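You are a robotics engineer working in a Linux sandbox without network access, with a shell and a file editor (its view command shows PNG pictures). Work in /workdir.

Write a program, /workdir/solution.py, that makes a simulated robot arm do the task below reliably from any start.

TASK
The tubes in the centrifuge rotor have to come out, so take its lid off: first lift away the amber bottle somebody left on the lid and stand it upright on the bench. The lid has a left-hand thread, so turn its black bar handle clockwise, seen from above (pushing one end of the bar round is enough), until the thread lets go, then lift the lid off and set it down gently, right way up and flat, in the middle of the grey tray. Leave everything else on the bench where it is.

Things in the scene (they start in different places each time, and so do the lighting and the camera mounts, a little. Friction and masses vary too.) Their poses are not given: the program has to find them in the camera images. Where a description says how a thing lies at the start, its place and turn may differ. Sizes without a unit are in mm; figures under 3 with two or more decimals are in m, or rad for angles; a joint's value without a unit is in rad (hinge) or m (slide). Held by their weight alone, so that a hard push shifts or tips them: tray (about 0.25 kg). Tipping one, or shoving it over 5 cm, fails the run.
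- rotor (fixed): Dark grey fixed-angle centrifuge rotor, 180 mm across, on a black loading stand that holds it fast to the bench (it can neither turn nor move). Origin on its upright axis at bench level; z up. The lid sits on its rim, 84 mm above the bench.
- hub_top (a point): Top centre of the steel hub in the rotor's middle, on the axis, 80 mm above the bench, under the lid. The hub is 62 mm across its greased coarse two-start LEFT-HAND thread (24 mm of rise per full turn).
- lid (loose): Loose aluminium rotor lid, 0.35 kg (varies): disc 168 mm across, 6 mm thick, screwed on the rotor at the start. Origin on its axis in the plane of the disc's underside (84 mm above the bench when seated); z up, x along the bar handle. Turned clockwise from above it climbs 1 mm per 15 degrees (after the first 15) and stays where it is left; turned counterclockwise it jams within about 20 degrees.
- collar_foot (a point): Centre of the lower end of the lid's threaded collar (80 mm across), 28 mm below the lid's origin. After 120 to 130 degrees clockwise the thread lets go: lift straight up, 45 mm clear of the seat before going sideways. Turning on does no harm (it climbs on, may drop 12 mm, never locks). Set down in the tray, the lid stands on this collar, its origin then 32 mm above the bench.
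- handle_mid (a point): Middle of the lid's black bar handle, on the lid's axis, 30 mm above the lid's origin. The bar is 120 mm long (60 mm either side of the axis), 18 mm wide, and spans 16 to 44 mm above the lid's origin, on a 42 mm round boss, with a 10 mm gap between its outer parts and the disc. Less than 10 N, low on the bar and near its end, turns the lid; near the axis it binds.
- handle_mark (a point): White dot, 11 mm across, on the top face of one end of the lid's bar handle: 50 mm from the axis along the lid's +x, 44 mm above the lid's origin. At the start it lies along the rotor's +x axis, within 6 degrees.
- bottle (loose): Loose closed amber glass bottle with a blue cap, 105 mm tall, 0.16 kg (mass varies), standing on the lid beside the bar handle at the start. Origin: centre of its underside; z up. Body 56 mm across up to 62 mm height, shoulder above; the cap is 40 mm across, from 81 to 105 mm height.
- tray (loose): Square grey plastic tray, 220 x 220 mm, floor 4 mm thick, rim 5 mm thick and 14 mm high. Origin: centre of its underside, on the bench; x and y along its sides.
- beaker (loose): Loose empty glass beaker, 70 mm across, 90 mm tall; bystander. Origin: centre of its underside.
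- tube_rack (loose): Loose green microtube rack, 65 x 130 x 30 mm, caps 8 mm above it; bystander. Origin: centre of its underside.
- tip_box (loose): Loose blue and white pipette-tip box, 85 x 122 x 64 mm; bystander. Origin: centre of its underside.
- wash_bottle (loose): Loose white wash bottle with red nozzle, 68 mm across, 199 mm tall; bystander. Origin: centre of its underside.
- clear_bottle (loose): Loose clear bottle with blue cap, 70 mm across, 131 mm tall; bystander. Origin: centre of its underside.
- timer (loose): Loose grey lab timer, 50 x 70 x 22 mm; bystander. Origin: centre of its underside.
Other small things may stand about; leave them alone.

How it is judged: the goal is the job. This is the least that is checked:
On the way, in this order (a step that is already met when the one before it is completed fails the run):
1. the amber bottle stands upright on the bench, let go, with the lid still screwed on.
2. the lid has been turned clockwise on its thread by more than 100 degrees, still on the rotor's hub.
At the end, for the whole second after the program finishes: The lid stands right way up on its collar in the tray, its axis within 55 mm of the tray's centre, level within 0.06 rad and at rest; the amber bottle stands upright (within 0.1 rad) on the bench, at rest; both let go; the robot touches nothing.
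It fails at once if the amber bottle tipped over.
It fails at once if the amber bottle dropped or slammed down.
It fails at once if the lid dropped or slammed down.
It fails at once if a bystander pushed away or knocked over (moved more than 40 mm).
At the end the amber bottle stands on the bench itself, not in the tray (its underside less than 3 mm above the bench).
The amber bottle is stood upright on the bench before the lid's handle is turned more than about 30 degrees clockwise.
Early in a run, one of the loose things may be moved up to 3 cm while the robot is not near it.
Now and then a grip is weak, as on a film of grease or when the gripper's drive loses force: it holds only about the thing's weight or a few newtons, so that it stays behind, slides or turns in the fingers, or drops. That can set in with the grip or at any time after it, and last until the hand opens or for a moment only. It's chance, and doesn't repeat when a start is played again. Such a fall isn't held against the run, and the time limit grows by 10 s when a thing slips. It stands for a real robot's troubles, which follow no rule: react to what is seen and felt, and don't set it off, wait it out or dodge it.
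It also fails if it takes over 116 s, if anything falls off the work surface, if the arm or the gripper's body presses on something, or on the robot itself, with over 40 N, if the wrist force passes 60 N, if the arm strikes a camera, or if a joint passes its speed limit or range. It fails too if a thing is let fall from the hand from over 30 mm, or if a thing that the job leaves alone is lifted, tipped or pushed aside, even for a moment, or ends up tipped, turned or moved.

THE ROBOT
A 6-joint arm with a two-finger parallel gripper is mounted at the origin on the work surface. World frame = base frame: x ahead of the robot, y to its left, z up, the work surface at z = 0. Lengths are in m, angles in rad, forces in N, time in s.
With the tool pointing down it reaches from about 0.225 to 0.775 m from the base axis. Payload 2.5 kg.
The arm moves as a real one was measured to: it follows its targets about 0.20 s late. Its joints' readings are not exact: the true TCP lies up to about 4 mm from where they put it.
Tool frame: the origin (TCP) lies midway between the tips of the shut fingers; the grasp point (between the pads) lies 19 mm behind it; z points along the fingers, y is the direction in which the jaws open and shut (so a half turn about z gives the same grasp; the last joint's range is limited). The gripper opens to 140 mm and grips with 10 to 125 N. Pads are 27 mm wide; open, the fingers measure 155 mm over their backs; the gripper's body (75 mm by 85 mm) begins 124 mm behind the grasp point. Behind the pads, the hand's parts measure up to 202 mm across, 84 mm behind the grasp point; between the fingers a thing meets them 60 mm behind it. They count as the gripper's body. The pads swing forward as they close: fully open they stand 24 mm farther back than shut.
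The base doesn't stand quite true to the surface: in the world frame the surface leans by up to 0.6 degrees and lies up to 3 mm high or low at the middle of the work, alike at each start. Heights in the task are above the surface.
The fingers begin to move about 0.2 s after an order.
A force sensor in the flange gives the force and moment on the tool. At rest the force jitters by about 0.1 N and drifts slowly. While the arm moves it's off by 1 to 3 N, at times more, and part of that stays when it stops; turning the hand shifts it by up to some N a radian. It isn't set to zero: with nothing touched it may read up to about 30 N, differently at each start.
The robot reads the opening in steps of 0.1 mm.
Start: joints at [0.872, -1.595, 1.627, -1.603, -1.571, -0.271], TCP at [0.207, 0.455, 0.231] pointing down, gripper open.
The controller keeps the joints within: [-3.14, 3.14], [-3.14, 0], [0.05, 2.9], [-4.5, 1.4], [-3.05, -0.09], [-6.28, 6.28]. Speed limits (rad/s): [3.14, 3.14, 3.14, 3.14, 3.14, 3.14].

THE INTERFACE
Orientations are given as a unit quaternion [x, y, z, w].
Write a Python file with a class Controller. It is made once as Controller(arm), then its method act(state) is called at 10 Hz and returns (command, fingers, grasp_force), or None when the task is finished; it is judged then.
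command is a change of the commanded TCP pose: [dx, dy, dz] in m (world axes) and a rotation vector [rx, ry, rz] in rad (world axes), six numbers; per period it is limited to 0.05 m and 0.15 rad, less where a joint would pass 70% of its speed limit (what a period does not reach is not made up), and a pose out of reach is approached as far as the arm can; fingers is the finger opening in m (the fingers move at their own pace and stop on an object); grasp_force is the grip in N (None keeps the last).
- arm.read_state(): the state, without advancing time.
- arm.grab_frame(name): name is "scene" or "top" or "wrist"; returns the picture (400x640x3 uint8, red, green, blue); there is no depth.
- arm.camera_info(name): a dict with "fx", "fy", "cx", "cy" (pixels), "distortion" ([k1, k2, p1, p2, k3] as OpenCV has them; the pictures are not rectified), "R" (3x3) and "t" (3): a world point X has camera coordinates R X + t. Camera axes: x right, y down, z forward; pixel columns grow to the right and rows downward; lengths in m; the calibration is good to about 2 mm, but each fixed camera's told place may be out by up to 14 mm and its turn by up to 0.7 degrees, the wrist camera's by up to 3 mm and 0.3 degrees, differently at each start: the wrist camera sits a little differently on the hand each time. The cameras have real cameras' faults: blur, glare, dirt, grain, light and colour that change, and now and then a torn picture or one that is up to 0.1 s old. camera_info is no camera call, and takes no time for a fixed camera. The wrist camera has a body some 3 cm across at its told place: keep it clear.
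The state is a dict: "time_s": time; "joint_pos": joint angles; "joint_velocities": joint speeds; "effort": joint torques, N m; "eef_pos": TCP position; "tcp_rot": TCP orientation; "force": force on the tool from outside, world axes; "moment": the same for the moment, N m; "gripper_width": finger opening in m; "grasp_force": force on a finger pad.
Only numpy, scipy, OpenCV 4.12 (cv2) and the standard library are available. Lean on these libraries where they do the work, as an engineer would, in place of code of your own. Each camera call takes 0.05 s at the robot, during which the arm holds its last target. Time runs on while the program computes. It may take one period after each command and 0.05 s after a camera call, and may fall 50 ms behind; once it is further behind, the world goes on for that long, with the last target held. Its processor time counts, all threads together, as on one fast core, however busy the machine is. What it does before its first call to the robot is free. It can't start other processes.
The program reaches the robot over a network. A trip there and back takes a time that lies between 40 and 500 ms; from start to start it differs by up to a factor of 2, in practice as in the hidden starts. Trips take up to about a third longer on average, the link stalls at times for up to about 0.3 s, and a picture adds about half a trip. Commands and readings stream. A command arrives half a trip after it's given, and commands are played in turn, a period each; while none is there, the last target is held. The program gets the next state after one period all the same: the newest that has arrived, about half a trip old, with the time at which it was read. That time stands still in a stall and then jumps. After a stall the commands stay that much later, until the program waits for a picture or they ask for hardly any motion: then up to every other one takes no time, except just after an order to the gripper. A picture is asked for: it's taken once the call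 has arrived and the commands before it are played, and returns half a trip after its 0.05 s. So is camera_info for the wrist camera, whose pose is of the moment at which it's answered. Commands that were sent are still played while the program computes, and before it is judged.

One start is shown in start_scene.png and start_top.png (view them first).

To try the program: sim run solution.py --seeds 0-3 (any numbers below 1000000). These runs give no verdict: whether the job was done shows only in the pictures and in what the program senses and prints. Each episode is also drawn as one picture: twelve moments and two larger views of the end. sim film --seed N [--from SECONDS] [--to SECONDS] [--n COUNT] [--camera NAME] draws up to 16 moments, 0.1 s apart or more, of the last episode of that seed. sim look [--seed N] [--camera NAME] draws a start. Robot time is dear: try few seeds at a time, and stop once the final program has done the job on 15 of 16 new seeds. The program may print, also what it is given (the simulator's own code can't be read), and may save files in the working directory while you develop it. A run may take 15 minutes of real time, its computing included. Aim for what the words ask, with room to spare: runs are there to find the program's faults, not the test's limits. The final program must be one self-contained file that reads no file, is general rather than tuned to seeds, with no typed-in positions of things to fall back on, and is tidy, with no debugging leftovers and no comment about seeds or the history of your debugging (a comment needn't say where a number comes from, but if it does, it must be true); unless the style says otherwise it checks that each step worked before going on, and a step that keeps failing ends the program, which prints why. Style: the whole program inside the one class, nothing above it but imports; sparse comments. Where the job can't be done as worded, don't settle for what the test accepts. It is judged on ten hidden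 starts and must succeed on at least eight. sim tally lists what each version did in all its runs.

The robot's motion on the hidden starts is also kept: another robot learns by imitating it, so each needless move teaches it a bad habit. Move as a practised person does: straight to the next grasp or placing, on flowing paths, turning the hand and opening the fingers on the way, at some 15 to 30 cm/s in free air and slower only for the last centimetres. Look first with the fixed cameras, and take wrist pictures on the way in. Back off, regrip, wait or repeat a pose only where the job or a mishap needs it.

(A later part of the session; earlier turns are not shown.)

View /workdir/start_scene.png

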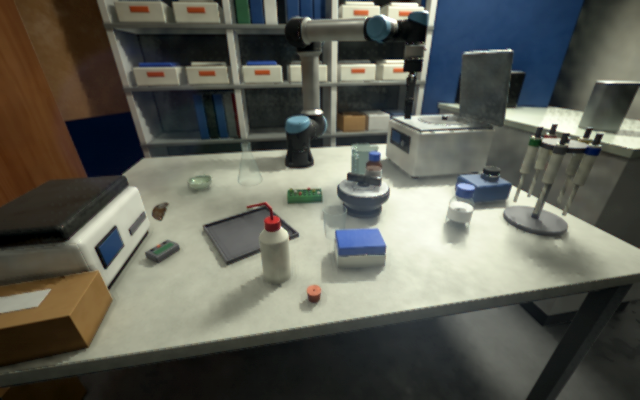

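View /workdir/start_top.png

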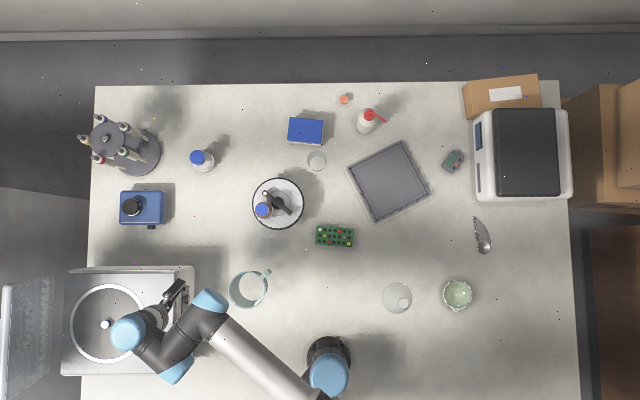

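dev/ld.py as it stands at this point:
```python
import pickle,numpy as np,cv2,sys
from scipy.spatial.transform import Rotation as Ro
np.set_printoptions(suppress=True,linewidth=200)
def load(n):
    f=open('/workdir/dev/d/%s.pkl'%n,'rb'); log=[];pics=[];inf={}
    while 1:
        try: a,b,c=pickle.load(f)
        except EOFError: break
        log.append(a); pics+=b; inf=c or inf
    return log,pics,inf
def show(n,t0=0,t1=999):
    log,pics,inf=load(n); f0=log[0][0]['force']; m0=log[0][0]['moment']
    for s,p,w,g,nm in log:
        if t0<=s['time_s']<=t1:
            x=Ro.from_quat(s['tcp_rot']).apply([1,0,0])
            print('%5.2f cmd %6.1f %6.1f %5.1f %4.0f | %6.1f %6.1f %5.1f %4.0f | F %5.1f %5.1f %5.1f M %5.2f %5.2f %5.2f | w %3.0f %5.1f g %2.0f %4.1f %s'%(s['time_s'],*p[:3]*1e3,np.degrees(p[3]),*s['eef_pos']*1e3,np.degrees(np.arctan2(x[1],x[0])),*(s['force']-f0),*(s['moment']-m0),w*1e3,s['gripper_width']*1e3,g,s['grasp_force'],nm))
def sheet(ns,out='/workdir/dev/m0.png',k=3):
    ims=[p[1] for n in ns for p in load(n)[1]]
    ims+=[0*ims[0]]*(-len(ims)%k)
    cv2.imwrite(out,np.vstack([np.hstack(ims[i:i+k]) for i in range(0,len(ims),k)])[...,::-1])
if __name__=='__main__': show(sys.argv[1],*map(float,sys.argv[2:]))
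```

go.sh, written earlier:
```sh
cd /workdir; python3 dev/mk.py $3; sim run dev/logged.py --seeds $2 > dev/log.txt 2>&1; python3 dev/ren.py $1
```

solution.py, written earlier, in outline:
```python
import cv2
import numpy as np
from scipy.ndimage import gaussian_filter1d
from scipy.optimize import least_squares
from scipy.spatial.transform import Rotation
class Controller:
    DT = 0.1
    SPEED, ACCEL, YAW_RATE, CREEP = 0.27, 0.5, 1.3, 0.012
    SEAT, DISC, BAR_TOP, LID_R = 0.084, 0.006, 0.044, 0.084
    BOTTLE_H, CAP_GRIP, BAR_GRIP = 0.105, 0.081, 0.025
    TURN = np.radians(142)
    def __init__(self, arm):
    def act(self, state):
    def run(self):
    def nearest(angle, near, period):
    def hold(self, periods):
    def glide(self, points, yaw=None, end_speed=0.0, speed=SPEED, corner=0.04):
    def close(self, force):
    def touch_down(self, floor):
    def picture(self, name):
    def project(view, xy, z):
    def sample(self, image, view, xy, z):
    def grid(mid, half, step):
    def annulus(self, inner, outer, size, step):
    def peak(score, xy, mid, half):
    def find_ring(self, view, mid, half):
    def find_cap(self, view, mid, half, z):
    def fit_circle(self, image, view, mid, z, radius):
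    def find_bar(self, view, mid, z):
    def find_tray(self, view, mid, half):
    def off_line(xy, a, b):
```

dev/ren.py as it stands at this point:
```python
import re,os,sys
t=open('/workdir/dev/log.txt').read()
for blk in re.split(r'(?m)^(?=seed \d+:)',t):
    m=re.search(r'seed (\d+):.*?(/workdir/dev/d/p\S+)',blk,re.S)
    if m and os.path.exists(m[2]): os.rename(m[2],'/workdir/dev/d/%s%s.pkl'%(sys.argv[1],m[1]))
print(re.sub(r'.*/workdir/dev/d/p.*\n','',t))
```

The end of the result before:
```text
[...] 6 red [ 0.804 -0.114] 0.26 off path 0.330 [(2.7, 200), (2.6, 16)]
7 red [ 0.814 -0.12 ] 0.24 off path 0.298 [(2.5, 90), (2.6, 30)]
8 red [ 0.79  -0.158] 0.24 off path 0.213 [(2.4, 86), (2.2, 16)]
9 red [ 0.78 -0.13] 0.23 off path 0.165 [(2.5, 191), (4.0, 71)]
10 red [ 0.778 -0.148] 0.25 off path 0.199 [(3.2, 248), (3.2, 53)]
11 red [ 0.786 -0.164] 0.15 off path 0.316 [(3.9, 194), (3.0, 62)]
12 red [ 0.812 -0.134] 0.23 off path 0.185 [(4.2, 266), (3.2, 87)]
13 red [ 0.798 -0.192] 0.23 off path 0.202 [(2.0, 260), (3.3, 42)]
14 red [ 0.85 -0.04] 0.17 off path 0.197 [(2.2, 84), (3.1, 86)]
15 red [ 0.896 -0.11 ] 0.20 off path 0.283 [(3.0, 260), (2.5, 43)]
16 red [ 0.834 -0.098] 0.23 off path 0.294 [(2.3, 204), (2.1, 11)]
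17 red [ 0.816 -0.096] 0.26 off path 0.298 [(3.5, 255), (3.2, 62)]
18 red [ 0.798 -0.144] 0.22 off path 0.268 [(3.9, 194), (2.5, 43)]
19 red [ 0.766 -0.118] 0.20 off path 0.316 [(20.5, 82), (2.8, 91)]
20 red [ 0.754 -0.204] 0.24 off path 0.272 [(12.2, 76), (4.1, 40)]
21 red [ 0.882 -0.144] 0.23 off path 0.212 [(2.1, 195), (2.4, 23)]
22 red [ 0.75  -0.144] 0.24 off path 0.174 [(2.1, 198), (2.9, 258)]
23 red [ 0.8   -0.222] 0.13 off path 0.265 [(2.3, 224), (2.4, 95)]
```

```bash
cd /workdir; cat > solution.py <<'E'
import cv2
import numpy as np
from scipy.ndimage import gaussian_filter1d
from scipy.optimize import differential_evolution, least_squares
from scipy.spatial.transform import Rotation


class Controller:
    """Stands the amber bottle on the bench, unscrews the rotor's lid and lays it in the tray.

    The job is a generator that yields one hand pose (x, y, z, yaw) per period, tool pointing down.
    """

    DT = 0.1
    SPEED, ACCEL, YAW_RATE, CREEP = 0.27, 0.5, 1.3, 0.006
    TRIES = 4
    WORK_AREA = (0.5, 0.0), (0.35, 0.55)  # middle, half size
    SEAT, LID_TOP, LID_RADIUS, LID_IN_TRAY = 0.084, 0.090, 0.084, 0.032
    BOTTLE_HEIGHT, CAP_RADIUS, BAR_WIDTH = 0.105, 0.020, 0.018
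    CAP_GRIP, BAR_GRIP = 0.081, 0.025  # fingertips above the thing's origin
    FULL_TURN = np.radians(142)

    def __init__(self, arm):
        self.arm = arm
        self.pose = None
        self.fingers, self.grip = 0.14, 15.0
        self.job = self.run()

    def act(self, state):
        self.state = state
        if self.pose is None:
            x = Rotation.from_quat(state["tcp_rot"]).apply([1, 0, 0])
            self.pose = np.r_[state["eef_pos"], self.heading(x)]
        try:
            goal = next(self.job)
        except StopIteration:
            return None
        except RuntimeError as why:
            print("Stopped:", why)
            return None
        step, self.pose = goal - self.pose, goal
        return [*step[:3], 0.0, 0.0, step[3]], self.fingers, self.grip

    # The job

    def run(self):
        cap = self.survey()
        view = yield from self.clear_bottle(cap)
        yield from self.remove_lid(view)

    def survey(self):
        camera = self.arm.camera_info("wrist")
        hand = Rotation.from_quat(self.state["tcp_rot"]).as_matrix()
        self.mount = dict(camera, R=camera["R"] @ hand, t=camera["t"] + camera["R"] @ self.state["eef_pos"])
        for _ in range(self.TRIES):
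            self.top = self.picture("top")
            self.axis, ring_score = self.find_ring(self.top, *self.WORK_AREA)
            self.tray, tray_score = self.find_tray(self.top, *self.WORK_AREA)
            cap, cap_score = self.find_cap(self.top, self.axis, 0.08, self.LID_TOP + self.BOTTLE_HEIGHT)
            if ring_score > 0.1 and tray_score > 0.5 and cap_score > 0.04:
                self.bar = self.find_mark(self.top, self.axis, self.SEAT)[0]
                return cap
        raise RuntimeError("the overhead camera does not show the rotor, the bottle and the tray")

    def clear_bottle(self, cap):
        """Ends above the lid, and returns the wrist picture taken there."""
        self.fingers = 0.09
        yaw = self.nearest(self.heading(cap - self.axis), self.heading(cap) + 0.35, np.pi)
        yield from self.look([[*cap, 0.25]], yaw)
        view = self.register_rotor()
        cap, reach = cap + self.top_shift, 0.045
        for _ in range(self.TRIES):
            cap, foot, view = self.locate_bottle(view, cap, reach)
            if foot == 0 and self.room(cap) > 0.028:
                standing = True
            else:
                spot = self.free_spot(view, cap)
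                standing = yield from self.move_bottle(cap, foot, spot)
                cap = spot if standing else self.state["eef_pos"][:2]
            if standing:
                # Of the two ways to take the bar, prefer the one whose camera also sees the bottle.
                yaw = self.nearest(self.bar, self.heading(cap - self.axis), np.pi)
                yaw = self.nearest(yaw, self.pose[3], 2 * np.pi)
                if yaw < self.heading(self.axis) - 2.3:
                    yaw += np.pi
                z = max(self.pose[2], 0.2)
                yield from self.look([[*self.pose[:2], z], [*self.axis, 0.2]], yaw)
                view = self.picture("wrist")
                if self.bottle_stands(view, cap) or self.bottle_stands(self.picture("top"), cap - self.top_shift):
                    self.bottle = cap
                    return view
            print("The bottle is not where it should be; looking for it.")
            self.fingers, reach = 0.09, 0.13
            yield from self.look([[*self.pose[:2], 0.25], [*cap, 0.25]])
            view = self.picture("wrist")
        raise RuntimeError("the bottle could not be stood on the bench")

    def move_bottle(self, cap, foot, spot):
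        z = foot + self.CAP_GRIP
        yield from self.glide([[*cap, max(z + 0.035, 0.18)], [*cap, z]])
        if not (yield from self.grasp(2 * self.CAP_RADIUS, 12.0)):
            return False
        over = max(foot + 0.06, 0.15) + self.CAP_GRIP
        return (yield from self.carry([[*cap, over], [*spot, over], [*spot, self.CAP_GRIP]], 0.075))

    def remove_lid(self, view):
        self.refine_axis(view)
        lid, z = self.axis, self.SEAT
        mark = start = self.find_mark(view, lid, z)[0]
        for attempt in range(self.TRIES):
            on_hub = np.linalg.norm(lid - self.axis) < 0.008 and z < self.SEAT + 0.025
            turned = self.nearest(start - mark, 2.4, 2 * np.pi)
            if on_hub:
                lid, z = self.axis, self.SEAT + self.climb(turned)
            self.fingers = 0.05
            yaw = self.nearest(mark, self.pose[3], np.pi)
            yield from self.glide([[*lid, z + 0.06], [*lid, z + self.BAR_GRIP]], yaw)
            held = yield from self.grasp(self.BAR_WIDTH, 15.0)
            if held and on_hub:
                held = yield from self.unscrew(turned)
            placed = held and (yield from self.move_lid(z))
            near = self.pose[:2] if placed else self.state["eef_pos"][:2]
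            if not placed:
                print("The lid is not in the hand; looking for it.")
                self.fingers = 0.09
                yield from self.hold(3)
            height = 0.14 if placed else 0.24
            yield from self.look([[*self.pose[:2], height], [*near, height]])
            lid, z, mark = self.locate_lid(near, 0.04 if placed else 0.16)
            if np.linalg.norm(lid - self.tray) < 0.03 and z < self.LID_IN_TRAY + 0.012:
                print(f"Done: the lid stands {1000 * np.linalg.norm(lid - self.tray):.0f} mm from the tray's middle.")
                return
        raise RuntimeError("the lid could not be put in the tray")

    @staticmethod
    def climb(turned):
        return max(0.0, np.degrees(turned) - 15) / 15000

    def unscrew(self, turned):
        """Turns clockwise and climbs with the thread, giving way to any force on the hand."""
        start, give = self.pose, np.zeros(3)
        angle = max(self.FULL_TURN - turned, 0.2)
        for u in np.linspace(0, 1, int(1.5 * angle / 1.2 / self.DT) + 3)[1:]:
            if not self.holding() or self.state["gripper_width"] > self.BAR_WIDTH + 0.006:
                return False
            force = self.state["force"] - self.unloaded
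            give += np.clip(2e-5 * (force - np.clip(force, -6, 6)), -0.0005, 0.0005)
            a = angle * self.ease(u)
            yield start + np.r_[give, 0] + [0, 0, self.climb(turned + a) - self.climb(turned), -a]
        return True

    def move_lid(self, z):
        here, seat = self.pose[:2], self.pose[2]
        grip = self.BAR_GRIP
        over = max(z + 0.06, self.SEAT + 0.08) + grip
        way = [[*here, over], *([*p, over] for p in self.detour(here, self.tray)), [*self.tray, over], [*self.tray, over - 0.03]]
        weight = self.state["force"][2]
        for goal in self.glide(way, gentle_start=True):
            stuck = self.state["eef_pos"][2] < seat + 0.03 and self.state["force"][2] < weight - 20
            if stuck or not self.holding():
                yield np.r_[self.state["eef_pos"], self.pose[3]] if stuck else self.pose
                return False
            yield goal
        yield from self.hold(3)
        self.refine_tray()
        z = self.LID_IN_TRAY + grip
        return (yield from self.carry([[*self.tray, z + 0.04], [*self.tray, z]], 0.06))

    def detour(self, a, b):
        """A waypoint round the wash bottle, the only thing tall enough to meet the carried lid."""
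        red, score = self.find_cap(self.top, *self.WORK_AREA, 0.17, "red")
        red = red + self.top_shift
        closest = self.closest(red, a, b)
        gap = np.linalg.norm(closest - red)
        if score < 0.06 or gap > 0.16 or min(np.linalg.norm(closest - a), np.linalg.norm(closest - b)) < 0.05:
            return []
        return [red + (closest - red) / gap * 0.18]

    # Hand

    def grasp(self, width, force):
        """Closes on a thing. The grip is light, so a jam slides the fingers instead of loading the wrist."""
        opening, self.grip, self.width = self.fingers, force, width
        for _ in range(3):
            self.fingers = 0.0
            on_it = 0
            for _ in range(25):
                gap = self.state["gripper_width"] - width
                if gap > 0.01:
                    self.unloaded = self.state["force"]
                elif gap < -0.008:
                    return False
                elif self.state["grasp_force"] > 0.6 * force and gap < 0.004:
                    return True
                else:
                    on_it += 1
                    if on_it > 5:
                        break
                yield self.pose
            print("The grip is not firm; gripping again.")
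            self.fingers = opening
            yield from self.hold(8)
        return False

    def holding(self):
        return self.state["gripper_width"] > self.width - 0.008

    def carry(self, points, opening):
        """Follows the points down to where the held thing should stand, feels for the surface and lets go."""
        rest = points[-1][2]
        way = self.glide([*points[:-1], np.add(points[-1], [0, 0, 0.005])], landing=True)
        forces, felt, stamp = [], 0, None
        while felt < 2 and self.pose[2] > rest - 0.012:
            if not self.holding():
                return False
            fresh, stamp = self.state["time_s"] != stamp, self.state["time_s"]
            z, push = self.state["eef_pos"][2], self.state["force"][2]
            if fresh:
                pressed = z < rest + 0.035 and push > np.median(forces[-10:]) + (3 if felt else 5)
                felt = felt + 1 if pressed else 0
                forces.append(push)
            if felt == 1 and fresh:
                way = iter(())
                yield self.pose + [0, 0, np.clip(z - self.pose[2], 0, 0.0025), 0]
            elif felt < 2:
                yield next(way, self.pose - [0, 0, self.CREEP * self.DT * fresh, 0])
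        self.fingers = opening
        yield from self.hold(3)
        return True

    # Motion

    @staticmethod
    def heading(v):
        return np.arctan2(v[1], v[0])

    @staticmethod
    def nearest(angle, near, period):
        return near + (angle - near + period / 2) % period - period / 2

    @staticmethod
    def ease(u):
        return u * u * (3 - 2 * u)

    @staticmethod
    def closest(xy, a, b):
        u = np.clip((xy - a) @ (b - a) / ((b - a) @ (b - a) + 1e-9), 0, 1)
        return a + np.multiply.outer(u, b - a)

    def hold(self, periods):
        for _ in range(periods):
            yield self.pose

    def look(self, points, yaw=None):
        yield from self.glide(points, yaw)
        yield from self.hold(3)

    def glide(self, points, yaw=None, gentle_start=False, landing=False):
        """One flowing move through the points, corners rounded, turning the hand on the way."""
        start = self.pose
        knots = np.vstack([start[:3], points])
        path = [knots[:1]]
        u = np.linspace(0, 1, 20)[:, None]
        for a, b, c in zip(knots, knots[1:], knots[2:]):
            enter, leave = (b + (p - b) * min(0.5, 0.025 / (np.linalg.norm(p - b) + 1e-9)) for p in (a, c))
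            path.append((1 - u) ** 2 * enter + 2 * u * (1 - u) * b + u ** 2 * leave)
        path = np.vstack(path + [knots[-1:]])
        along = np.r_[0, np.cumsum(np.linalg.norm(np.diff(path, axis=0), axis=1) + 1e-9)]
        s = np.linspace(0, along[-1], 400)
        path = np.column_stack([np.interp(s, along, p) for p in path.T])
        bend = np.linalg.norm(np.gradient(np.gradient(path, s, axis=0), s, axis=0), axis=1)
        limit = np.minimum(self.SPEED, np.sqrt(2 * self.ACCEL / (gaussian_filter1d(bend, 3) + 1e-6)))
        limit[0] = 0.0
        if gentle_start:
            limit = np.minimum(limit, 0.015 + 4 * s)
        limit = np.minimum(limit, self.CREEP + 4.5 * s[::-1]) if landing else np.r_[limit[:-1], 0.0]
        v = np.sqrt((limit ** 2 + 2 * self.ACCEL * abs(s[:, None] - s)).min(1))
        t = np.r_[0, np.cumsum(2 * np.diff(s) / (v[1:] + v[:-1]))]
        turn = 0.0 if yaw is None else yaw - start[3]
        periods = int(np.ceil(max(t[-1], 1.5 * abs(turn) / self.YAW_RATE) / self.DT))
        for u in np.linspace(0, 1, periods + 1)[1:]:
            yield np.r_[[np.interp(u * t[-1], t, p) for p in path.T], start[3] + turn * self.ease(u)]

    # Where things are

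    def register_rotor(self):
        """Measures the rotor from close by, which also tells how far out the overhead camera is."""
        for _ in range(self.TRIES):
            view = self.picture("wrist")
            axis = self.measure_axis(view, self.find_ring(view, self.axis, 0.05)[0])
            if axis is not None:
                self.top_shift, self.axis, self.first_yaw = axis - self.axis, axis, self.pose[3]
                self.tray = self.tray + self.top_shift
                return view
        raise RuntimeError("the wrist camera does not show the rotor")

    def measure_axis(self, view, guess):
        axis, radius, share = self.fit_circle(view, "grey", guess, self.LID_TOP, self.LID_RADIUS)
        print("axis", axis, radius, share)
        return axis if share > 0.35 and abs(radius - self.LID_RADIUS) < 0.004 else None

    def refine_axis(self, view):
        """The wrist camera's mounting error turns with the hand, so two views at different yaws reveal it."""
        for _ in range(self.TRIES):
            axis = self.measure_axis(view, self.axis)
            if axis is not None:
                now, before = np.exp(1j * self.pose[3]), np.exp(1j * self.first_yaw)
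                error = complex(*(axis - self.axis)) * now / (now - before) if abs(now - before) > 0.6 else 0j
                print("error", error)
                if abs(error) < 0.008:
                    self.axis = axis - [error.real, error.imag]
                    return
            view = self.picture("wrist")
        raise RuntimeError("the rotor's axis could not be measured")

    def refine_tray(self):
        for _ in range(2):
            view = self.picture("wrist")
            lid = self.project(view, self.pose[:2] + self.LID_RADIUS * self.rays(), self.pose[2] - self.BAR_GRIP)
            cv2.fillPoly(view["clear"], [lid.astype(np.int32)], 0)
            tray, score = self.find_tray(view, self.tray, 0.048)
            print("tray", self.tray, tray, score)
            if score > 0.2:
                self.tray = tray
                return

    def locate_bottle(self, view, near, reach):
        """Returns the upright bottle's place, the height of its underside and the picture used."""
        for _ in range(self.TRIES):
            for foot, mid, half in (self.LID_TOP, self.axis, 0.085), (0.0, near, reach):
                z = foot + self.BOTTLE_HEIGHT
                cap, score = self.find_cap(view, mid, half, z)
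                cap, radius, share = self.fit_circle(view, "blue", cap, z, self.CAP_RADIUS)
                print("cap", foot, cap, score, radius, share)
                if score > 0.03 and share > 0.4 and abs(radius - self.CAP_RADIUS) < 0.0025:
                    return cap, foot, view
            view = self.picture("wrist")
        raise RuntimeError("the bottle is not to be seen standing upright")

    def bottle_stands(self, view, spot):
        cap, score = self.find_cap(view, spot, 0.03, self.BOTTLE_HEIGHT)
        print("stands", cap - spot, score)
        return score > 0.05 and np.linalg.norm(cap - spot) < 0.02

    def locate_lid(self, near, reach):
        """Returns the lid's place, the height of its origin and the heading of its white mark."""
        for _ in range(self.TRIES):
            view = self.picture("wrist")
            eye, level = -view["R"].T @ view["t"], 0.05
            xy = self.grid(near, reach, 0.008).reshape(-1, 2)
            angles = np.radians(np.arange(0, 180, 10))
            scores = np.array([self.bar_contrast(view, xy, level + 0 * xy[:, 0], a + 0 * xy[:, 0], 0.006) for a in angles])
            i, j = np.unravel_index(scores.argmax(), scores.shape)

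            def along_ray(p):
                return eye[:2] + (p[:2].T - eye[:2]) * ((eye[2] - p[2] - 0.03) / (eye[2] - level - 0.03))[..., None]

            def misfit(p):
                mid = along_ray(p)
                return -self.bar_contrast(view, mid, p[2], p[3], 0.002) - self.rim_contrast(view, mid, p[2])

            bounds = [*((c - 0.015, c + 0.015) for c in xy[j]), (0.02, 0.12), (angles[i] - 0.2, angles[i] + 0.2)]
            fit = differential_evolution(misfit, bounds, maxiter=40, vectorized=True, updating="deferred", polish=False, rng=0)
            lid, z = along_ray(fit.x), fit.x[2]
            mark, score = self.find_mark(view, lid, z)
            print("lid", lid, z, np.degrees(mark), score, fit.fun)
            if score > 0.15:
                return lid, z, mark
        raise RuntimeError("the lid is not to be seen right way up")

    def room(self, xy):
        """Distance to the rotor and the tray."""
        return np.minimum(np.linalg.norm(xy - self.tray, axis=-1) - 0.14, np.linalg.norm(xy - self.axis, axis=-1) - 0.1)

    def free_spot(self, wrist, start):
        """A bare patch of bench close by, beside the bar and off the lid's way to the tray."""
        step = 0.004
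        xy = self.grid(*self.WORK_AREA, step)
        bare = np.ones(xy.shape[:2], np.uint8)
        for view, at in (self.top, xy - self.top_shift), (wrist, xy):
            plan = cv2.GaussianBlur(self.sample(cv2.medianBlur(view["grey"], 3), view, at, 0.0), (0, 0), 1.2)
            edge = np.hypot(*np.gradient(plan))
            bare[(edge > max(0.025, 4 * np.median(edge))) & self.in_sight(view, at, 0.0)] = 0
        room = np.minimum(cv2.distanceTransform(bare, cv2.DIST_L2, 5) * step, self.room(xy))
        off_way = np.linalg.norm(xy - self.closest(xy, self.axis, self.tray), axis=2)
        ahead = abs((xy - self.axis) @ [np.cos(self.bar), np.sin(self.bar)])
        score = (np.minimum(room, 0.085) + 0.2 * np.minimum(off_way - 0.15, 0)
                 - 0.1 * np.maximum(ahead - 0.13, 0) - 0.08 * np.linalg.norm(xy - start, axis=2))
        spot, _ = self.peak(np.where(room > 0.05, score, -1), xy, (0.45, 0.0), (0.13, 0.42))
        self.dbg = bare, xy
        print("spot", spot, _, room[(xy == spot).all(2)])
        if _ <= -1:
            raise RuntimeError("there is no free place for the bottle")
        return spot

    # Pictures

    def picture(self, name):
        r, g, b = cv2.split(self.arm.grab_frame(name).astype(np.float32))
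        clear = np.ones(r.shape, np.uint8)
        if name == "wrist":
            state = self.arm.read_state()
            R = self.mount["R"] @ Rotation.from_quat(state["tcp_rot"]).as_matrix().T
            camera = dict(self.mount, R=R, t=self.mount["t"] - R @ state["eef_pos"])
            gripper = np.int32([[0, 400], [0, 335], [165, 225], [235, 205], [365, 205], [440, 240], [545, 400]])
            cv2.fillPoly(clear, [gripper], 0)
        else:
            camera = self.arm.camera_info(name)
        total = r + g + b + 30
        return dict(camera, clear=clear, grey=np.log(total), blue=(b - (r + g) / 2) / total, red=(r - (g + b) / 2) / total)

    @staticmethod
    def project(view, xy, z):
        p = xy @ view["R"][:, :2].T + np.multiply.outer(z, view["R"][:, 2]) + view["t"]
        p = p[..., :2] / p[..., 2:]
        r2 = np.minimum((p * p).sum(-1, keepdims=True), 4)
        k1, k2 = view["distortion"][:2]
        pixel = p * (1 + k1 * r2 + k2 * r2 * r2) * [view["fx"], view["fy"]] + [view["cx"], view["cy"]]
        return pixel.astype(np.float32)

    def sample(self, image, view, xy, z):
        return cv2.remap(image, self.project(view, xy, z), None, cv2.INTER_LINEAR, borderMode=cv2.BORDER_REPLICATE)

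    def in_sight(self, view, xy, z):
        seen = cv2.remap(view["clear"], self.project(view, xy, z), None, cv2.INTER_NEAREST)
        return cv2.erode(seen, np.ones((5, 5))) > 0

    @staticmethod
    def grid(mid, half, step):
        counts = np.round(np.broadcast_to(half, 2) / step)
        return np.dstack(np.meshgrid(*(m + np.arange(-n, n + 1) * step for m, n in zip(mid, counts)), indexing="ij"))

    @staticmethod
    def rays(count=120):
        a = np.linspace(0, 2 * np.pi, count, endpoint=False)
        return np.c_[np.cos(a), np.sin(a)]

    def annulus(self, inner, outer, size, step):
        r = np.linalg.norm(self.grid((0, 0), size, step), axis=2)
        mask = (r >= inner) & (r <= outer)
        return mask / mask.sum()

    @staticmethod
    def peak(score, xy, mid, half):
        score = np.where((abs(xy - mid) <= half).all(2), score, -1)
        i = np.unravel_index(score.argmax(), score.shape)
        return xy[i], score[i]

    def find_ring(self, view, mid, half):
        """The rotor's rim shows as a thin dark ring round the lid."""
        step, size = 0.003, 0.105
        xy = self.grid(mid, np.add(half, size), step)
        plan = self.sample(view["grey"], view, xy, self.SEAT)
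        dark = cv2.morphologyEx(plan, cv2.MORPH_BLACKHAT, cv2.getStructuringElement(cv2.MORPH_ELLIPSE, (7, 7)))
        inside, ring, outside = (self.annulus(r - step, r + step, size, step) for r in (0.074, 0.087, 0.1))
        return self.peak(cv2.filter2D(np.minimum(dark, 0.35), -1, ring - (inside + outside) / 2), xy, mid, half)

    def find_cap(self, view, mid, half, z, colour="blue"):
        step, size = 0.002, 0.03
        xy = self.grid(mid, np.add(half, size), step)
        kernel = self.annulus(0, 0.018, size, step) - self.annulus(0.022, size, size, step)
        return self.peak(cv2.filter2D(self.sample(view[colour], view, xy, z), -1, kernel), xy, mid, half)

    def fit_circle(self, view, channel, mid, z, radius):
        """Fits the edge where the channel falls outwards; returns middle, radius and the share of the edge seen."""
        rays = self.rays()
        for span in 0.007, 0.003:
            r = radius + np.arange(-span - 0.003, span + 0.003, 0.00025)
            profile = self.sample(view[channel], view, mid + rays[:, None] * r[:, None], z)
            fall = -gaussian_filter1d(profile, 4, order=1)[:, 12:-12]
            best, strength = fall.argmax(1), fall.max(1)
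            good = (strength > 0.3 * np.percentile(strength, 75)) & (best > 0) & (best < fall.shape[1] - 1)
            if good.sum() < 10:
                return mid, radius, 0.0
            edge = (mid + rays * r[12 + best, None])[good]
            fit = least_squares(lambda p: np.linalg.norm(edge - p[:2], axis=1) - p[2], np.r_[mid, radius],
                                loss="cauchy", f_scale=0.0005)
            mid, radius = fit.x[:2], fit.x[2]
        return mid, radius, (abs(fit.fun) < 0.001).sum() / len(rays)

    def grey_at(self, view, points, z):
        return self.sample(view["grey"], view, np.dstack([points.real, points.imag]), z)

    def bar_contrast(self, view, mid, z, angle, gap):
        """How much darker the bar's outline is inside than outside, for many lid poses at once."""
        along = np.r_[-0.055:-0.025:4j, 0.025:0.055:4j]
        outline = np.r_[along + 0.009j, along - 0.009j, 0.06 + 0.004j, 0.06 - 0.004j, -0.06 + 0.004j, -0.06 - 0.004j]
        turn = np.exp(1j * angle)[:, None]
        points = (mid @ [1, 1j])[:, None] + outline * turn
        out = np.r_[[1j] * 8, [-1j] * 8, 1, 1, -1, -1] * turn
        eye = complex(*(-view["R"].T @ view["t"])[:2])
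        height = z[:, None] + np.where(((eye - points) / out).real > 0, 0.016, 0.044)
        step = self.grey_at(view, points + gap * out, height) - self.grey_at(view, points - gap * out, height)
        return np.clip(step, -0.4, 0.4).mean(1)

    def rim_contrast(self, view, mid, z):
        inside, outside = (self.sample(view["grey"], view, mid[:, None] + r * self.rays(40), z[:, None] + 0.006)
                           for r in (self.LID_RADIUS - 0.002, self.LID_RADIUS + 0.002))
        return np.minimum(abs(inside - outside), 0.2).mean(1)

    def find_mark(self, view, mid, z):
        """Heading of the bar's end with the white dot."""
        angle = np.radians(np.arange(0, 360, 0.5))
        bar = self.bar_contrast(view, np.tile(mid, (len(angle), 1)), np.full(len(angle), z), angle, 0.0025)
        dot = 0.05 + 0.003 * (self.rays(6) @ [1, 1j])
        grey = self.grey_at(view, complex(*mid) + np.outer(np.exp(1j * angle), dot), z + 0.044).mean(1)
        best = gaussian_filter1d(bar, 2, mode="wrap")[:360].argmax()
        return angle[best if grey[best] > grey[best + 360] else best + 360], bar[best]

    def find_tray(self, view, mid, half):
        """The tray is a square whose four sides get brighter outwards."""
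        step, pad = 0.004, 40
        xy = self.grid(mid, np.add(half, pad * step), step)
        plan = cv2.GaussianBlur(self.sample(view["grey"], view, xy, 0.01), (0, 0), 0.8)
        gx, gy = np.gradient(plan) * self.in_sight(view, xy, 0.01)
        rows, cols = np.subtract(plan.shape, 2 * pad)
        best = 0
        for angle in np.radians(np.arange(0, 90, 3)):
            score = 0
            for side in np.exp(1j * (angle + np.arange(4) * np.pi / 2)):
                c, s = float(side.real), float(side.imag)
                rise = np.clip((gx * c + gy * s - abs(gy * c - gx * s)) / 0.06, 0, 1)
                for p in (0.11 + 1j * np.linspace(-0.095, 0.095, 12)) * side / step:
                    i, j = pad + round(p.real), pad + round(p.imag)
                    score = score + rise[i:i + rows, j:j + cols]
            best = np.maximum(best, score / 48)
        return self.peak(cv2.GaussianBlur(best, (3, 3), 0), xy[pad:-pad, pad:-pad], mid, half)
E
sed -i 's/np.gradient(plan) \* self.in_sight/np.array(np.gradient(plan)) * self.in_sight/' solution.py
cat > dev/replay.py <<'E'
# feed a logged run's pictures to the perception
import sys; sys.path.insert(0,'/workdir'); sys.path.insert(0,'/workdir/dev')
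from ld import *
from solution import Controller
import time
class Fake:
    def __init__(s,n): s.log,s.pics,s.inf=load(n); s.i=0
    def camera_info(s,n): return s.inf[n]
    def grab_frame(s,n): return s.pics[s.i][1]
    def read_state(s): return s.pics[s.i][2]
def setup(n):
    a=Fake(n); C=Controller(a); C.state=a.log[0][0]; cap=C.survey(); return a,C,cap
def at(a,C,i):
    a.i=i; k=min(a.pics[i][3],len(a.log))-1; C.pose=a.log[k][1]; C.state=a.pics[i][2]
if __name__=='__main__':
  for n in sys.argv[1:]:
    t=time.time(); a,C,cap=setup(n); print('survey',time.time()-t,np.degrees(C.bar))
    at(a,C,1); t=time.time(); v=C.register_rotor(); cap,foot,v=C.locate_bottle(v,cap,.045); spot=C.free_spot(v,cap); print(time.time()-t)
    at(a,C,2); v=C.picture('wrist'); C.refine_axis(v); print(C.find_mark(v,C.axis,C.SEAT)); t=time.time(); C.locate_lid(C.axis+.03,.16); print(time.time()-t,C.axis)
    at(a,C,3); C.refine_tray()
    if len(a.pics)>4: at(a,C,4); t=time.time(); C.locate_lid(C.tray,.04); print(time.time()-t, C.pose)
E
python3 dev/replay.py a1 a2
```

```text
survey 0.09837841987609863 158.0
axis [ 0.58958875 -0.30301635] 0.08339643708293933 0.8416666666666667
cap 0.09 [ 0.55925525 -0.34062431] 0.1663567 0.019788885024169103 0.7333333333333333
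spot [ 0.44 -0.42] 0.07353951062005187 [0.08632559]
0.05327153205871582
axis [ 0.59293462 -0.30549014] 0.08340911364613195 0.8583333333333333
error (0.000767680136569919-0.0024612728708292494j)
(np.float64(2.7401669256310974), np.float32(0.19493847))
lid [ 0.59499392 -0.30695323] 0.07716062680423501 158.0 0.3938467 -0.5699543952941895
0.1465620994567871 [ 0.59216694 -0.30302886]
tray [0.46558875 0.14498365] [0.49358875 0.13698365] 0.4752949
survey 0.08699750900268555 264.5
axis [ 0.39577654 -0.27523851] 0.08260729328742614 0.8666666666666667
cap 0.09 [ 0.44251524 -0.2847512 ] 0.117940105 0.01959609264124208 1.0
spot [ 0.58  -0.244] 0.07352823419174992 [0.08551319]
0.0457766056060791
axis [ 0.3962506  -0.27515413] 0.08274158315408205 0.8833333333333333
error (0.00027483892221695543-0.0001702302681342686j)
(np.float64(4.616395871525001), np.float32(0.34948474))
lid [ 0.39483975 -0.27777509] 0.07698156869886622 264.5 0.3774314 -0.5458118319511414
0.14328503608703613 [ 0.39597576 -0.2749839 ]
tray [0.56677654 0.09476149] [0.57477654 0.10276149] 0.40572134
lid [0.55592082 0.08907929] 0.07593275250210299 329.5 0.18543974 -0.27588170766830444
0.05684614181518555 [ 0.57477654  0.10676149  0.15       -1.00356432]
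```

```bash
cd /workdir; cat > dev/t.py <<'E'
from replay import *
a,C,cap=setup('a2'); at(a,C,4); v=C.picture('wrist'); near=C.pose[:2]
xy=C.grid(near,.04,.008).reshape(-1,2)
for an in np.radians(np.arange(0,180,10)):
    s=C.bar_contrast(v,xy,.05+0*xy[:,0],an+0*xy[:,0],.006); print(round(np.degrees(an)),s.max().round(2),xy[s.argmax()].round(3))
for z in np.arange(.01,.06,.005):
    xy=C.grid(near,.01,.001).reshape(-1,2); s=C.bar_contrast(v,xy,z+0*xy[:,0],C.pose[3]+0*xy[:,0],.002); r=C.rim_contrast(v,xy,z+0*xy[:,0]); print(round(z,3),s.max().round(3),r.max().round(3),(s+r).max().round(3),xy[(s+r).argmax()].round(4))
im=a.pics[4][1].copy()
for p in C.project(v,near+.084*C.rays(),.038): cv2.circle(im,tuple(p.round().astype(int)),0,(255,0,0))
cv2.imwrite('/workdir/dev/m0.png',cv2.resize(im[80:320,180:430,::-1],None,fx=4,fy=4))
E
python3 dev/t.py
```

View /workdir/dev/m0.png

```text
0 0.11 [0.559 0.107]
10 0.13 [0.535 0.091]
20 0.13 [0.615 0.115]
30 0.15 [0.575 0.131]
40 0.12 [0.551 0.067]
50 0.14 [0.551 0.067]
60 0.14 [0.535 0.083]
70 0.2 [0.543 0.083]
80 0.17 [0.551 0.075]
90 0.15 [0.559 0.147]
100 0.19 [0.559 0.139]
110 0.18 [0.575 0.067]
120 0.22 [0.575 0.099]
130 0.18 [0.583 0.075]
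140 0.15 [0.551 0.083]
150 0.24 [0.559 0.091]
160 0.19 [0.551 0.099]
170 0.16 [0.535 0.115]
0.01 0.292 0.116 0.371 [0.5748 0.1088]
0.015 0.301 0.124 0.37 [0.5718 0.1128]
0.02 0.332 0.149 0.46 [0.5728 0.1098]
0.025 0.336 0.182 0.518 [0.5738 0.1088]
0.03 0.317 0.183 0.498 [0.5738 0.1078]
0.035 0.285 0.18 0.454 [0.5748 0.1058]
0.04 0.249 0.141 0.363 [0.5758 0.1038]
0.045 0.242 0.125 0.361 [0.5728 0.1088]
0.05 0.238 0.124 0.348 [0.5728 0.1078]
0.055 0.219 0.12 0.327 [0.5728 0.1078]
```

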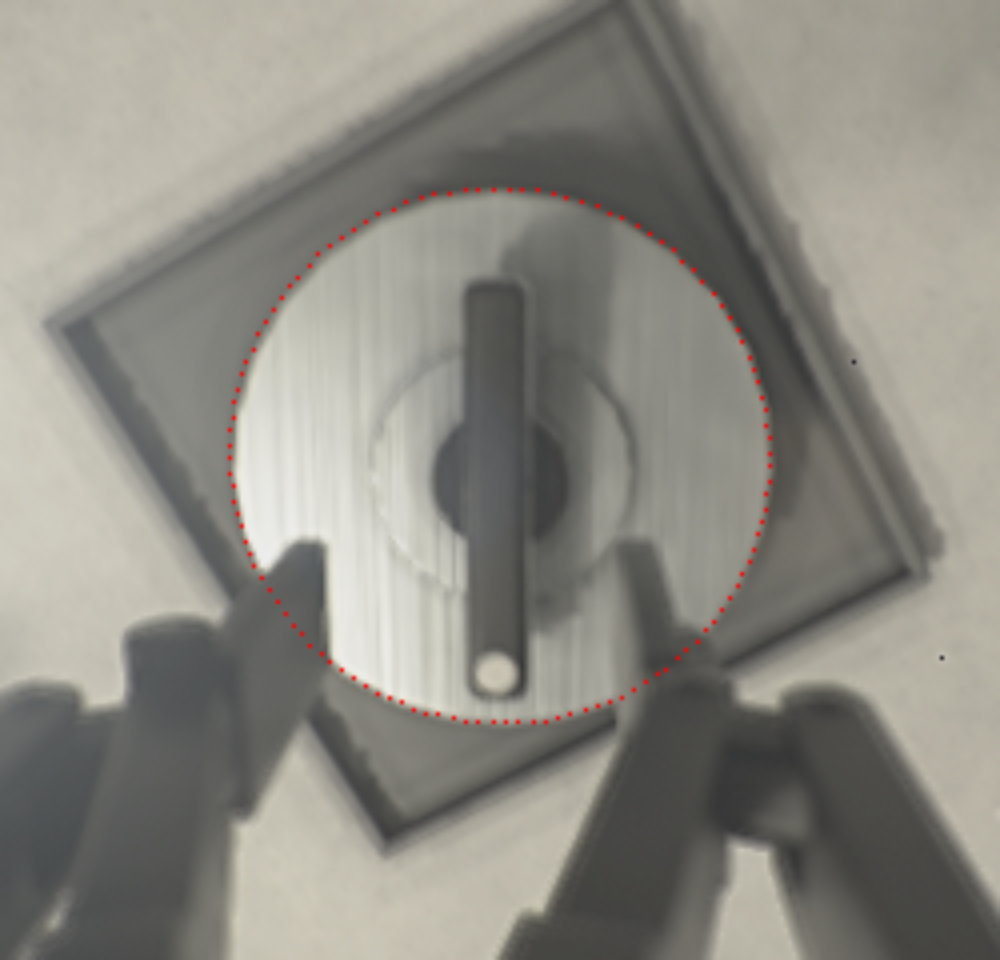

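```bash
cd /workdir; python3 - <<'E'
s=open('solution.py').read()
a=s.index('    def locate_lid'); b=s.index('    def room(')
s=s[:a]+'''    def locate_lid(self, near, reach):
        """Returns the lid's place, the height of its origin and the heading of its white mark."""
        for _ in range(self.TRIES):
            view = self.picture("wrist")
            fits = [self.fit_lid(view, *self.find_bar(view, near, reach, z), z) for z in (self.LID_IN_TRAY, self.SEAT)]
            print("lid", fits)
            score, lid, z, mark = max(fits, key=lambda fit: fit[0])
            if score > 0.2:
                return lid, z, mark
        raise RuntimeError("the lid is not to be seen right way up")

'''+s[b:]
a=s.index('    def find_mark')
s=s[:a]+'''    def find_bar(self, view, mid, half, z):
        """Rough place and heading of a dark bar with a white dot on one end."""
        step, pad = 0.003, 22
        xy = self.grid(mid, np.add(half, pad * step), step)
        plan = cv2.GaussianBlur(self.sample(view["grey"], view, xy, z + 0.044), (0, 0), 0.7)
        angles = np.radians(np.arange(0, 360, 5))
        found = []
        for turn in np.exp(1j * angles) / step:
            score = self.shifted(plan, pad, 0.05 * turn) - self.shifted(plan, pad, 0.036 * turn)
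            score = 3 * np.minimum(score, 0.4)
            for along in -0.05, -0.04, -0.03, 0.028, 0.037:
                left, middle, right = (self.shifted(plan, pad, (along + side) * turn) for side in (0.016j, 0, -0.016j))
                score += np.minimum(np.minimum(left, right) - middle, 0.4)
            found.append(self.peak(score, xy[pad:-pad, pad:-pad], mid, half))
        best = np.argmax([score for _, score in found])
        return found[best][0], angles[best]

    def fit_lid(self, view, mid, mark, z):
        """Refines the lid's pose; its height follows from its size in the picture."""
        eye = -view["R"].T @ view["t"]

        def place(p):
            return eye[:2] + (p[:2].T - eye[:2]) * ((eye[2] - p[2] - 0.044) / (eye[2] - z - 0.044))[..., None]

        def misfit(p):
            return -self.bar_contrast(view, place(p), p[2], p[3], 0.002) - self.rim_contrast(view, place(p), p[2])

        bounds = [*((c - 0.01, c + 0.01) for c in mid), (z - 0.02, z + 0.04), (mark - 0.15, mark + 0.15)]
        fit = differential_evolution(misfit, bounds, maxiter=40, vectorized=True, updating="deferred", polish=False, rng=0)
        return -fit.fun, place(fit.x), fit.x[2], fit.x[3]

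'''+s[a:]
s=s.replace('''    def find_ring(''','''    @staticmethod
    def shifted(plan, pad, offset):
        i, j = pad + round(offset.real), pad + round(offset.imag)
        return plan[i:i + plan.shape[0] - 2 * pad, j:j + plan.shape[1] - 2 * pad]

    def find_ring(''')
s=s.replace('''                    i, j = pad + round(p.real), pad + round(p.imag)
                    score = score + rise[i:i + rows, j:j + cols]
''','''                    score = score + self.shifted(rise, pad, p)
''').replace('''        rows, cols = np.subtract(plan.shape, 2 * pad)
''','')
s=s.replace('''        self.refine_axis(view)
        lid, z = self.axis, self.SEAT
        mark = start = self.find_mark(view, lid, z)[0]
''','''        mark = start = self.refine_axis(view)
        lid, z = self.axis, self.SEAT
''').replace('''                    self.axis = axis - [error.real, error.imag]
                    return
''','''                    self.axis = axis - [error.real, error.imag]
                    return self.find_mark(view, axis, self.SEAT)[0]
''')
open('solution.py','w').write(s)
E
python3 dev/replay.py a1 a2 | grep -A1 lid;  bash dev/go.sh b 0-3
```

```text
lid [(np.float64(0.5464402437210083), array([ 0.59574875, -0.307676  ]), np.float64(0.07199372004478971), np.float64(2.7516748668689766)), (np.float64(0.5709807276725769), array([ 0.594941  , -0.30702561]), np.float64(0.07692980453315183), np.float64(2.754983450826492))]
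0.14168667793273926 [ 0.59216694 -0.30302886]
--
lid [(np.float64(0.5147757530212402), array([ 0.3948006 , -0.27906434]), np.float64(0.07199449482391695), np.float64(4.611743213215596)), (np.float64(0.47493109107017517), array([ 0.39620559, -0.27200839]), np.float64(0.08804833578139026), np.float64(1.4763158940581802))]
0.13451385498046875 [ 0.39597576 -0.2749839 ]
--
lid [(np.float64(0.5241369605064392), array([0.5737436 , 0.10874379]), np.float64(0.02506998741118125), np.float64(2.131418983086128)), (np.float64(0.3108239769935608), array([0.57881506, 0.09286076]), np.float64(0.0640208372107143), np.float64(5.243276210700018))]
0.09514260292053223 [ 0.57477654  0.10676149  0.15       -1.00356432]
seed 0: ran (26.53 s, 0.15 s of it while the program computed)
  peaks (forces smoothed over 0.04 s; joint_speed as a share of its limit): {'wrist_N': 31.85, 'joint_speed': 0.41}
  printed:
    axis [0.45587449 0.28765038] 0.08397611618661041 0.8833333333333333
    cap 0.09 [0.4882565  0.24534768] 0.18980592 0.020158601781666074 0.875
    spot [0.324 0.124] 0.06559471335462128 [0.08718759]
    stands [0.002 0.004] 0.16973323
    axis [0.45645443 0.29058334] 0.08381837192346567 0.8666666666666667
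    error (0.0025930923690685587+0.00101107760964269j)
    tray [ 0.50487449 -0.12134962] [ 0.51287449 -0.12934962] 0.36260837
    lid [(np.float64(0.5717598795890808), array([ 0.50988713, -0.13235029]), np.float64(0.0293099045932945), np.float64(4.022610641470526)), (np.float64(0.32614243030548096), array([ 0.5112529 , -0.13309729]), np.float64(0.06410845696126323), np.float64(4.040798808054564))]
    Done: the lid stands 4 mm from the tray's middle.
seed 1: ran (41.51 s, 0.57 s of it while the program computed)
  peaks (forces smoothed over 0.04 s; joint_speed as a share of its limit): {'wrist_N': 32.55, 'joint_speed': 0.37}
  printed:
    axis [ 0.58959036 -0.30301172] 0.08342076468563903 0.8416666666666667
    cap 0.09 [ 0.55926632 -0.34064887] 0.1669289 0.019750043257182496 0.725
    spot [ 0.44 -0.42] 0.07353986181015658 [0.08632559]
    stands [0.004 0.   ] 0.15360135
    axis [ 0.59294583 -0.30548551] 0.08339852193970347 0.8916666666666667
    error (0.0007807408715550492-0.002453586182803027j)
    tray [0.46559036 0.14498828] [0.49359036 0.13698828] 0.46927127
    lid [(np.float64(0.2518424987792969), array([0.50212554, 0.11783116]), np.float64(0.045504585417248465), np.float64(0.7826023040510157)), (np.float64(0.306033194065094), array([0.49160181, 0.13747946]), np.float64(0.06447511146722709), np.float64(3.4282769552118015))]
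    The lid is not in the hand; looking for it.
    lid [(np.float64(0.18238908052444458), array([0.42063429, 0.10220388]), np.float64(0.030398191455778108), np.float64(4.843222439369042)), (np.float64(0.29493167996406555), array([0.48944524, 0.12993251]), np.float64(0.08207126547809113), np.float64(3.2559307539442908))]
    The lid is not in the hand; looking for it.
    lid [(np.float64(0.19279766082763672), array([0.52849218, 0.21780079]), np.float64(0.04025645227436111), np.float64(0.09424600301775164)), (np.float64(0.2956065535545349), array([0.50365652, 0.13237181]), np.float64(0.06433847878719952), np.float64(3.294011268620521))]
    The lid is not in the hand; looking for it.
    lid [(np.float64(0.226282000541687), array([0.53191517, 0.23112955]), np.float64(0.012376268952728038), np.float64(-0.009364624972661648)), (np.float64(0.18528154492378235), array([0.5304023 , 0.21015077]), np.float64(0.07056708379230295), np.float64(0.10852866653468887))]
    Stopped: the lid could not be put in the tray
seed 2: ran (30.91 s, 0.19 s of it while the program computed)
  peaks (forces smoothed over 0.04 s; joint_speed as a share of its limit): {'wrist_N': 24.88, 'joint_speed': 0.48}
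  printed:
    axis [ 0.39583448 -0.27518426] 0.08258581138135272 0.8583333333333333
    cap 0.09 [ 0.44247647 -0.28472631] 0.12118598 0.019589502716372206 1.0
    spot [ 0.58  -0.244] 0.07352582640151338 [0.08551319]
    The bottle is not where it should be; looking for it.
    cap 0.09 [ 0.44135885 -0.2855909 ] 0.12611885 0.01955567290067594 1.0
    spot [ 0.58  -0.244] 0.07342038416877522 [0.08551319]
    stands [-0.002  0.   ] 0.14747152
    axis [ 0.39666311 -0.27510673] 0.08278735203593858 0.8916666666666667
    error (0.0004490526319087501-0.0003325313543331449j)
    tray [0.56683448 0.09481574] [0.57883448 0.10281574] 0.39096442
    lid [(np.float64(0.4874279499053955), array([0.57757378, 0.10582286]), np.float64(0.027027329495435036), np.float64(2.1188760502566)), (np.float64(0.2757176160812378), array([0.56011595, 0.08490578]), np.float64(0.07411682927289326), np.float64(5.761656165066123))]
    Done: the lid stands 3 mm from the tray's middle.
seed 3: ran (26.96 s, 0.16 s of it while the program computed)
  peaks (forces smoothed over 0.04 s; joint_speed as a share of its limit): {'wrist_N': 29.06, 'joint_speed': 0.37}
  printed:
    axis [ 0.47898884 -0.23343314] 0.08361575375084179 0.8916666666666667
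    cap 0.09 [ 0.45946804 -0.18845127] 0.16859497 0.02004356893639509 0.925
    spot [0.32  0.032] 0.06413086937371354 [0.08630079]
    stands [0. 0.] 0.15926298
    axis [ 0.47893889 -0.23421472] 0.08350285938677061 0.8666666666666667
    error (0.00042811094058486026-0.00041974813650666237j)
    tray [0.54898884 0.15956686] [0.57298884 0.15556686] 0.46006715
    lid [(np.float64(0.4033823609352112), array([0.56989945, 0.1551852 ]), np.float64(0.013287104294412481), np.float64(1.1649549492203422)), (np.float64(0.3829447329044342), array([0.57137347, 0.15603309]), np.float64(0.06413609120778524), np.float64(1.1631085320882273))]
    Done: the lid stands 3 mm from the tray's middle.
seed 0 drawn, picture: /workdir/pics/film_34_0.png
seed 1 drawn, picture: /workdir/pics/film_34_1.png
seed 2 drawn, picture: /workdir/pics/film_34_2.png
seed 3 drawn, picture: /workdir/pics/film_34_3.png
4 run
```

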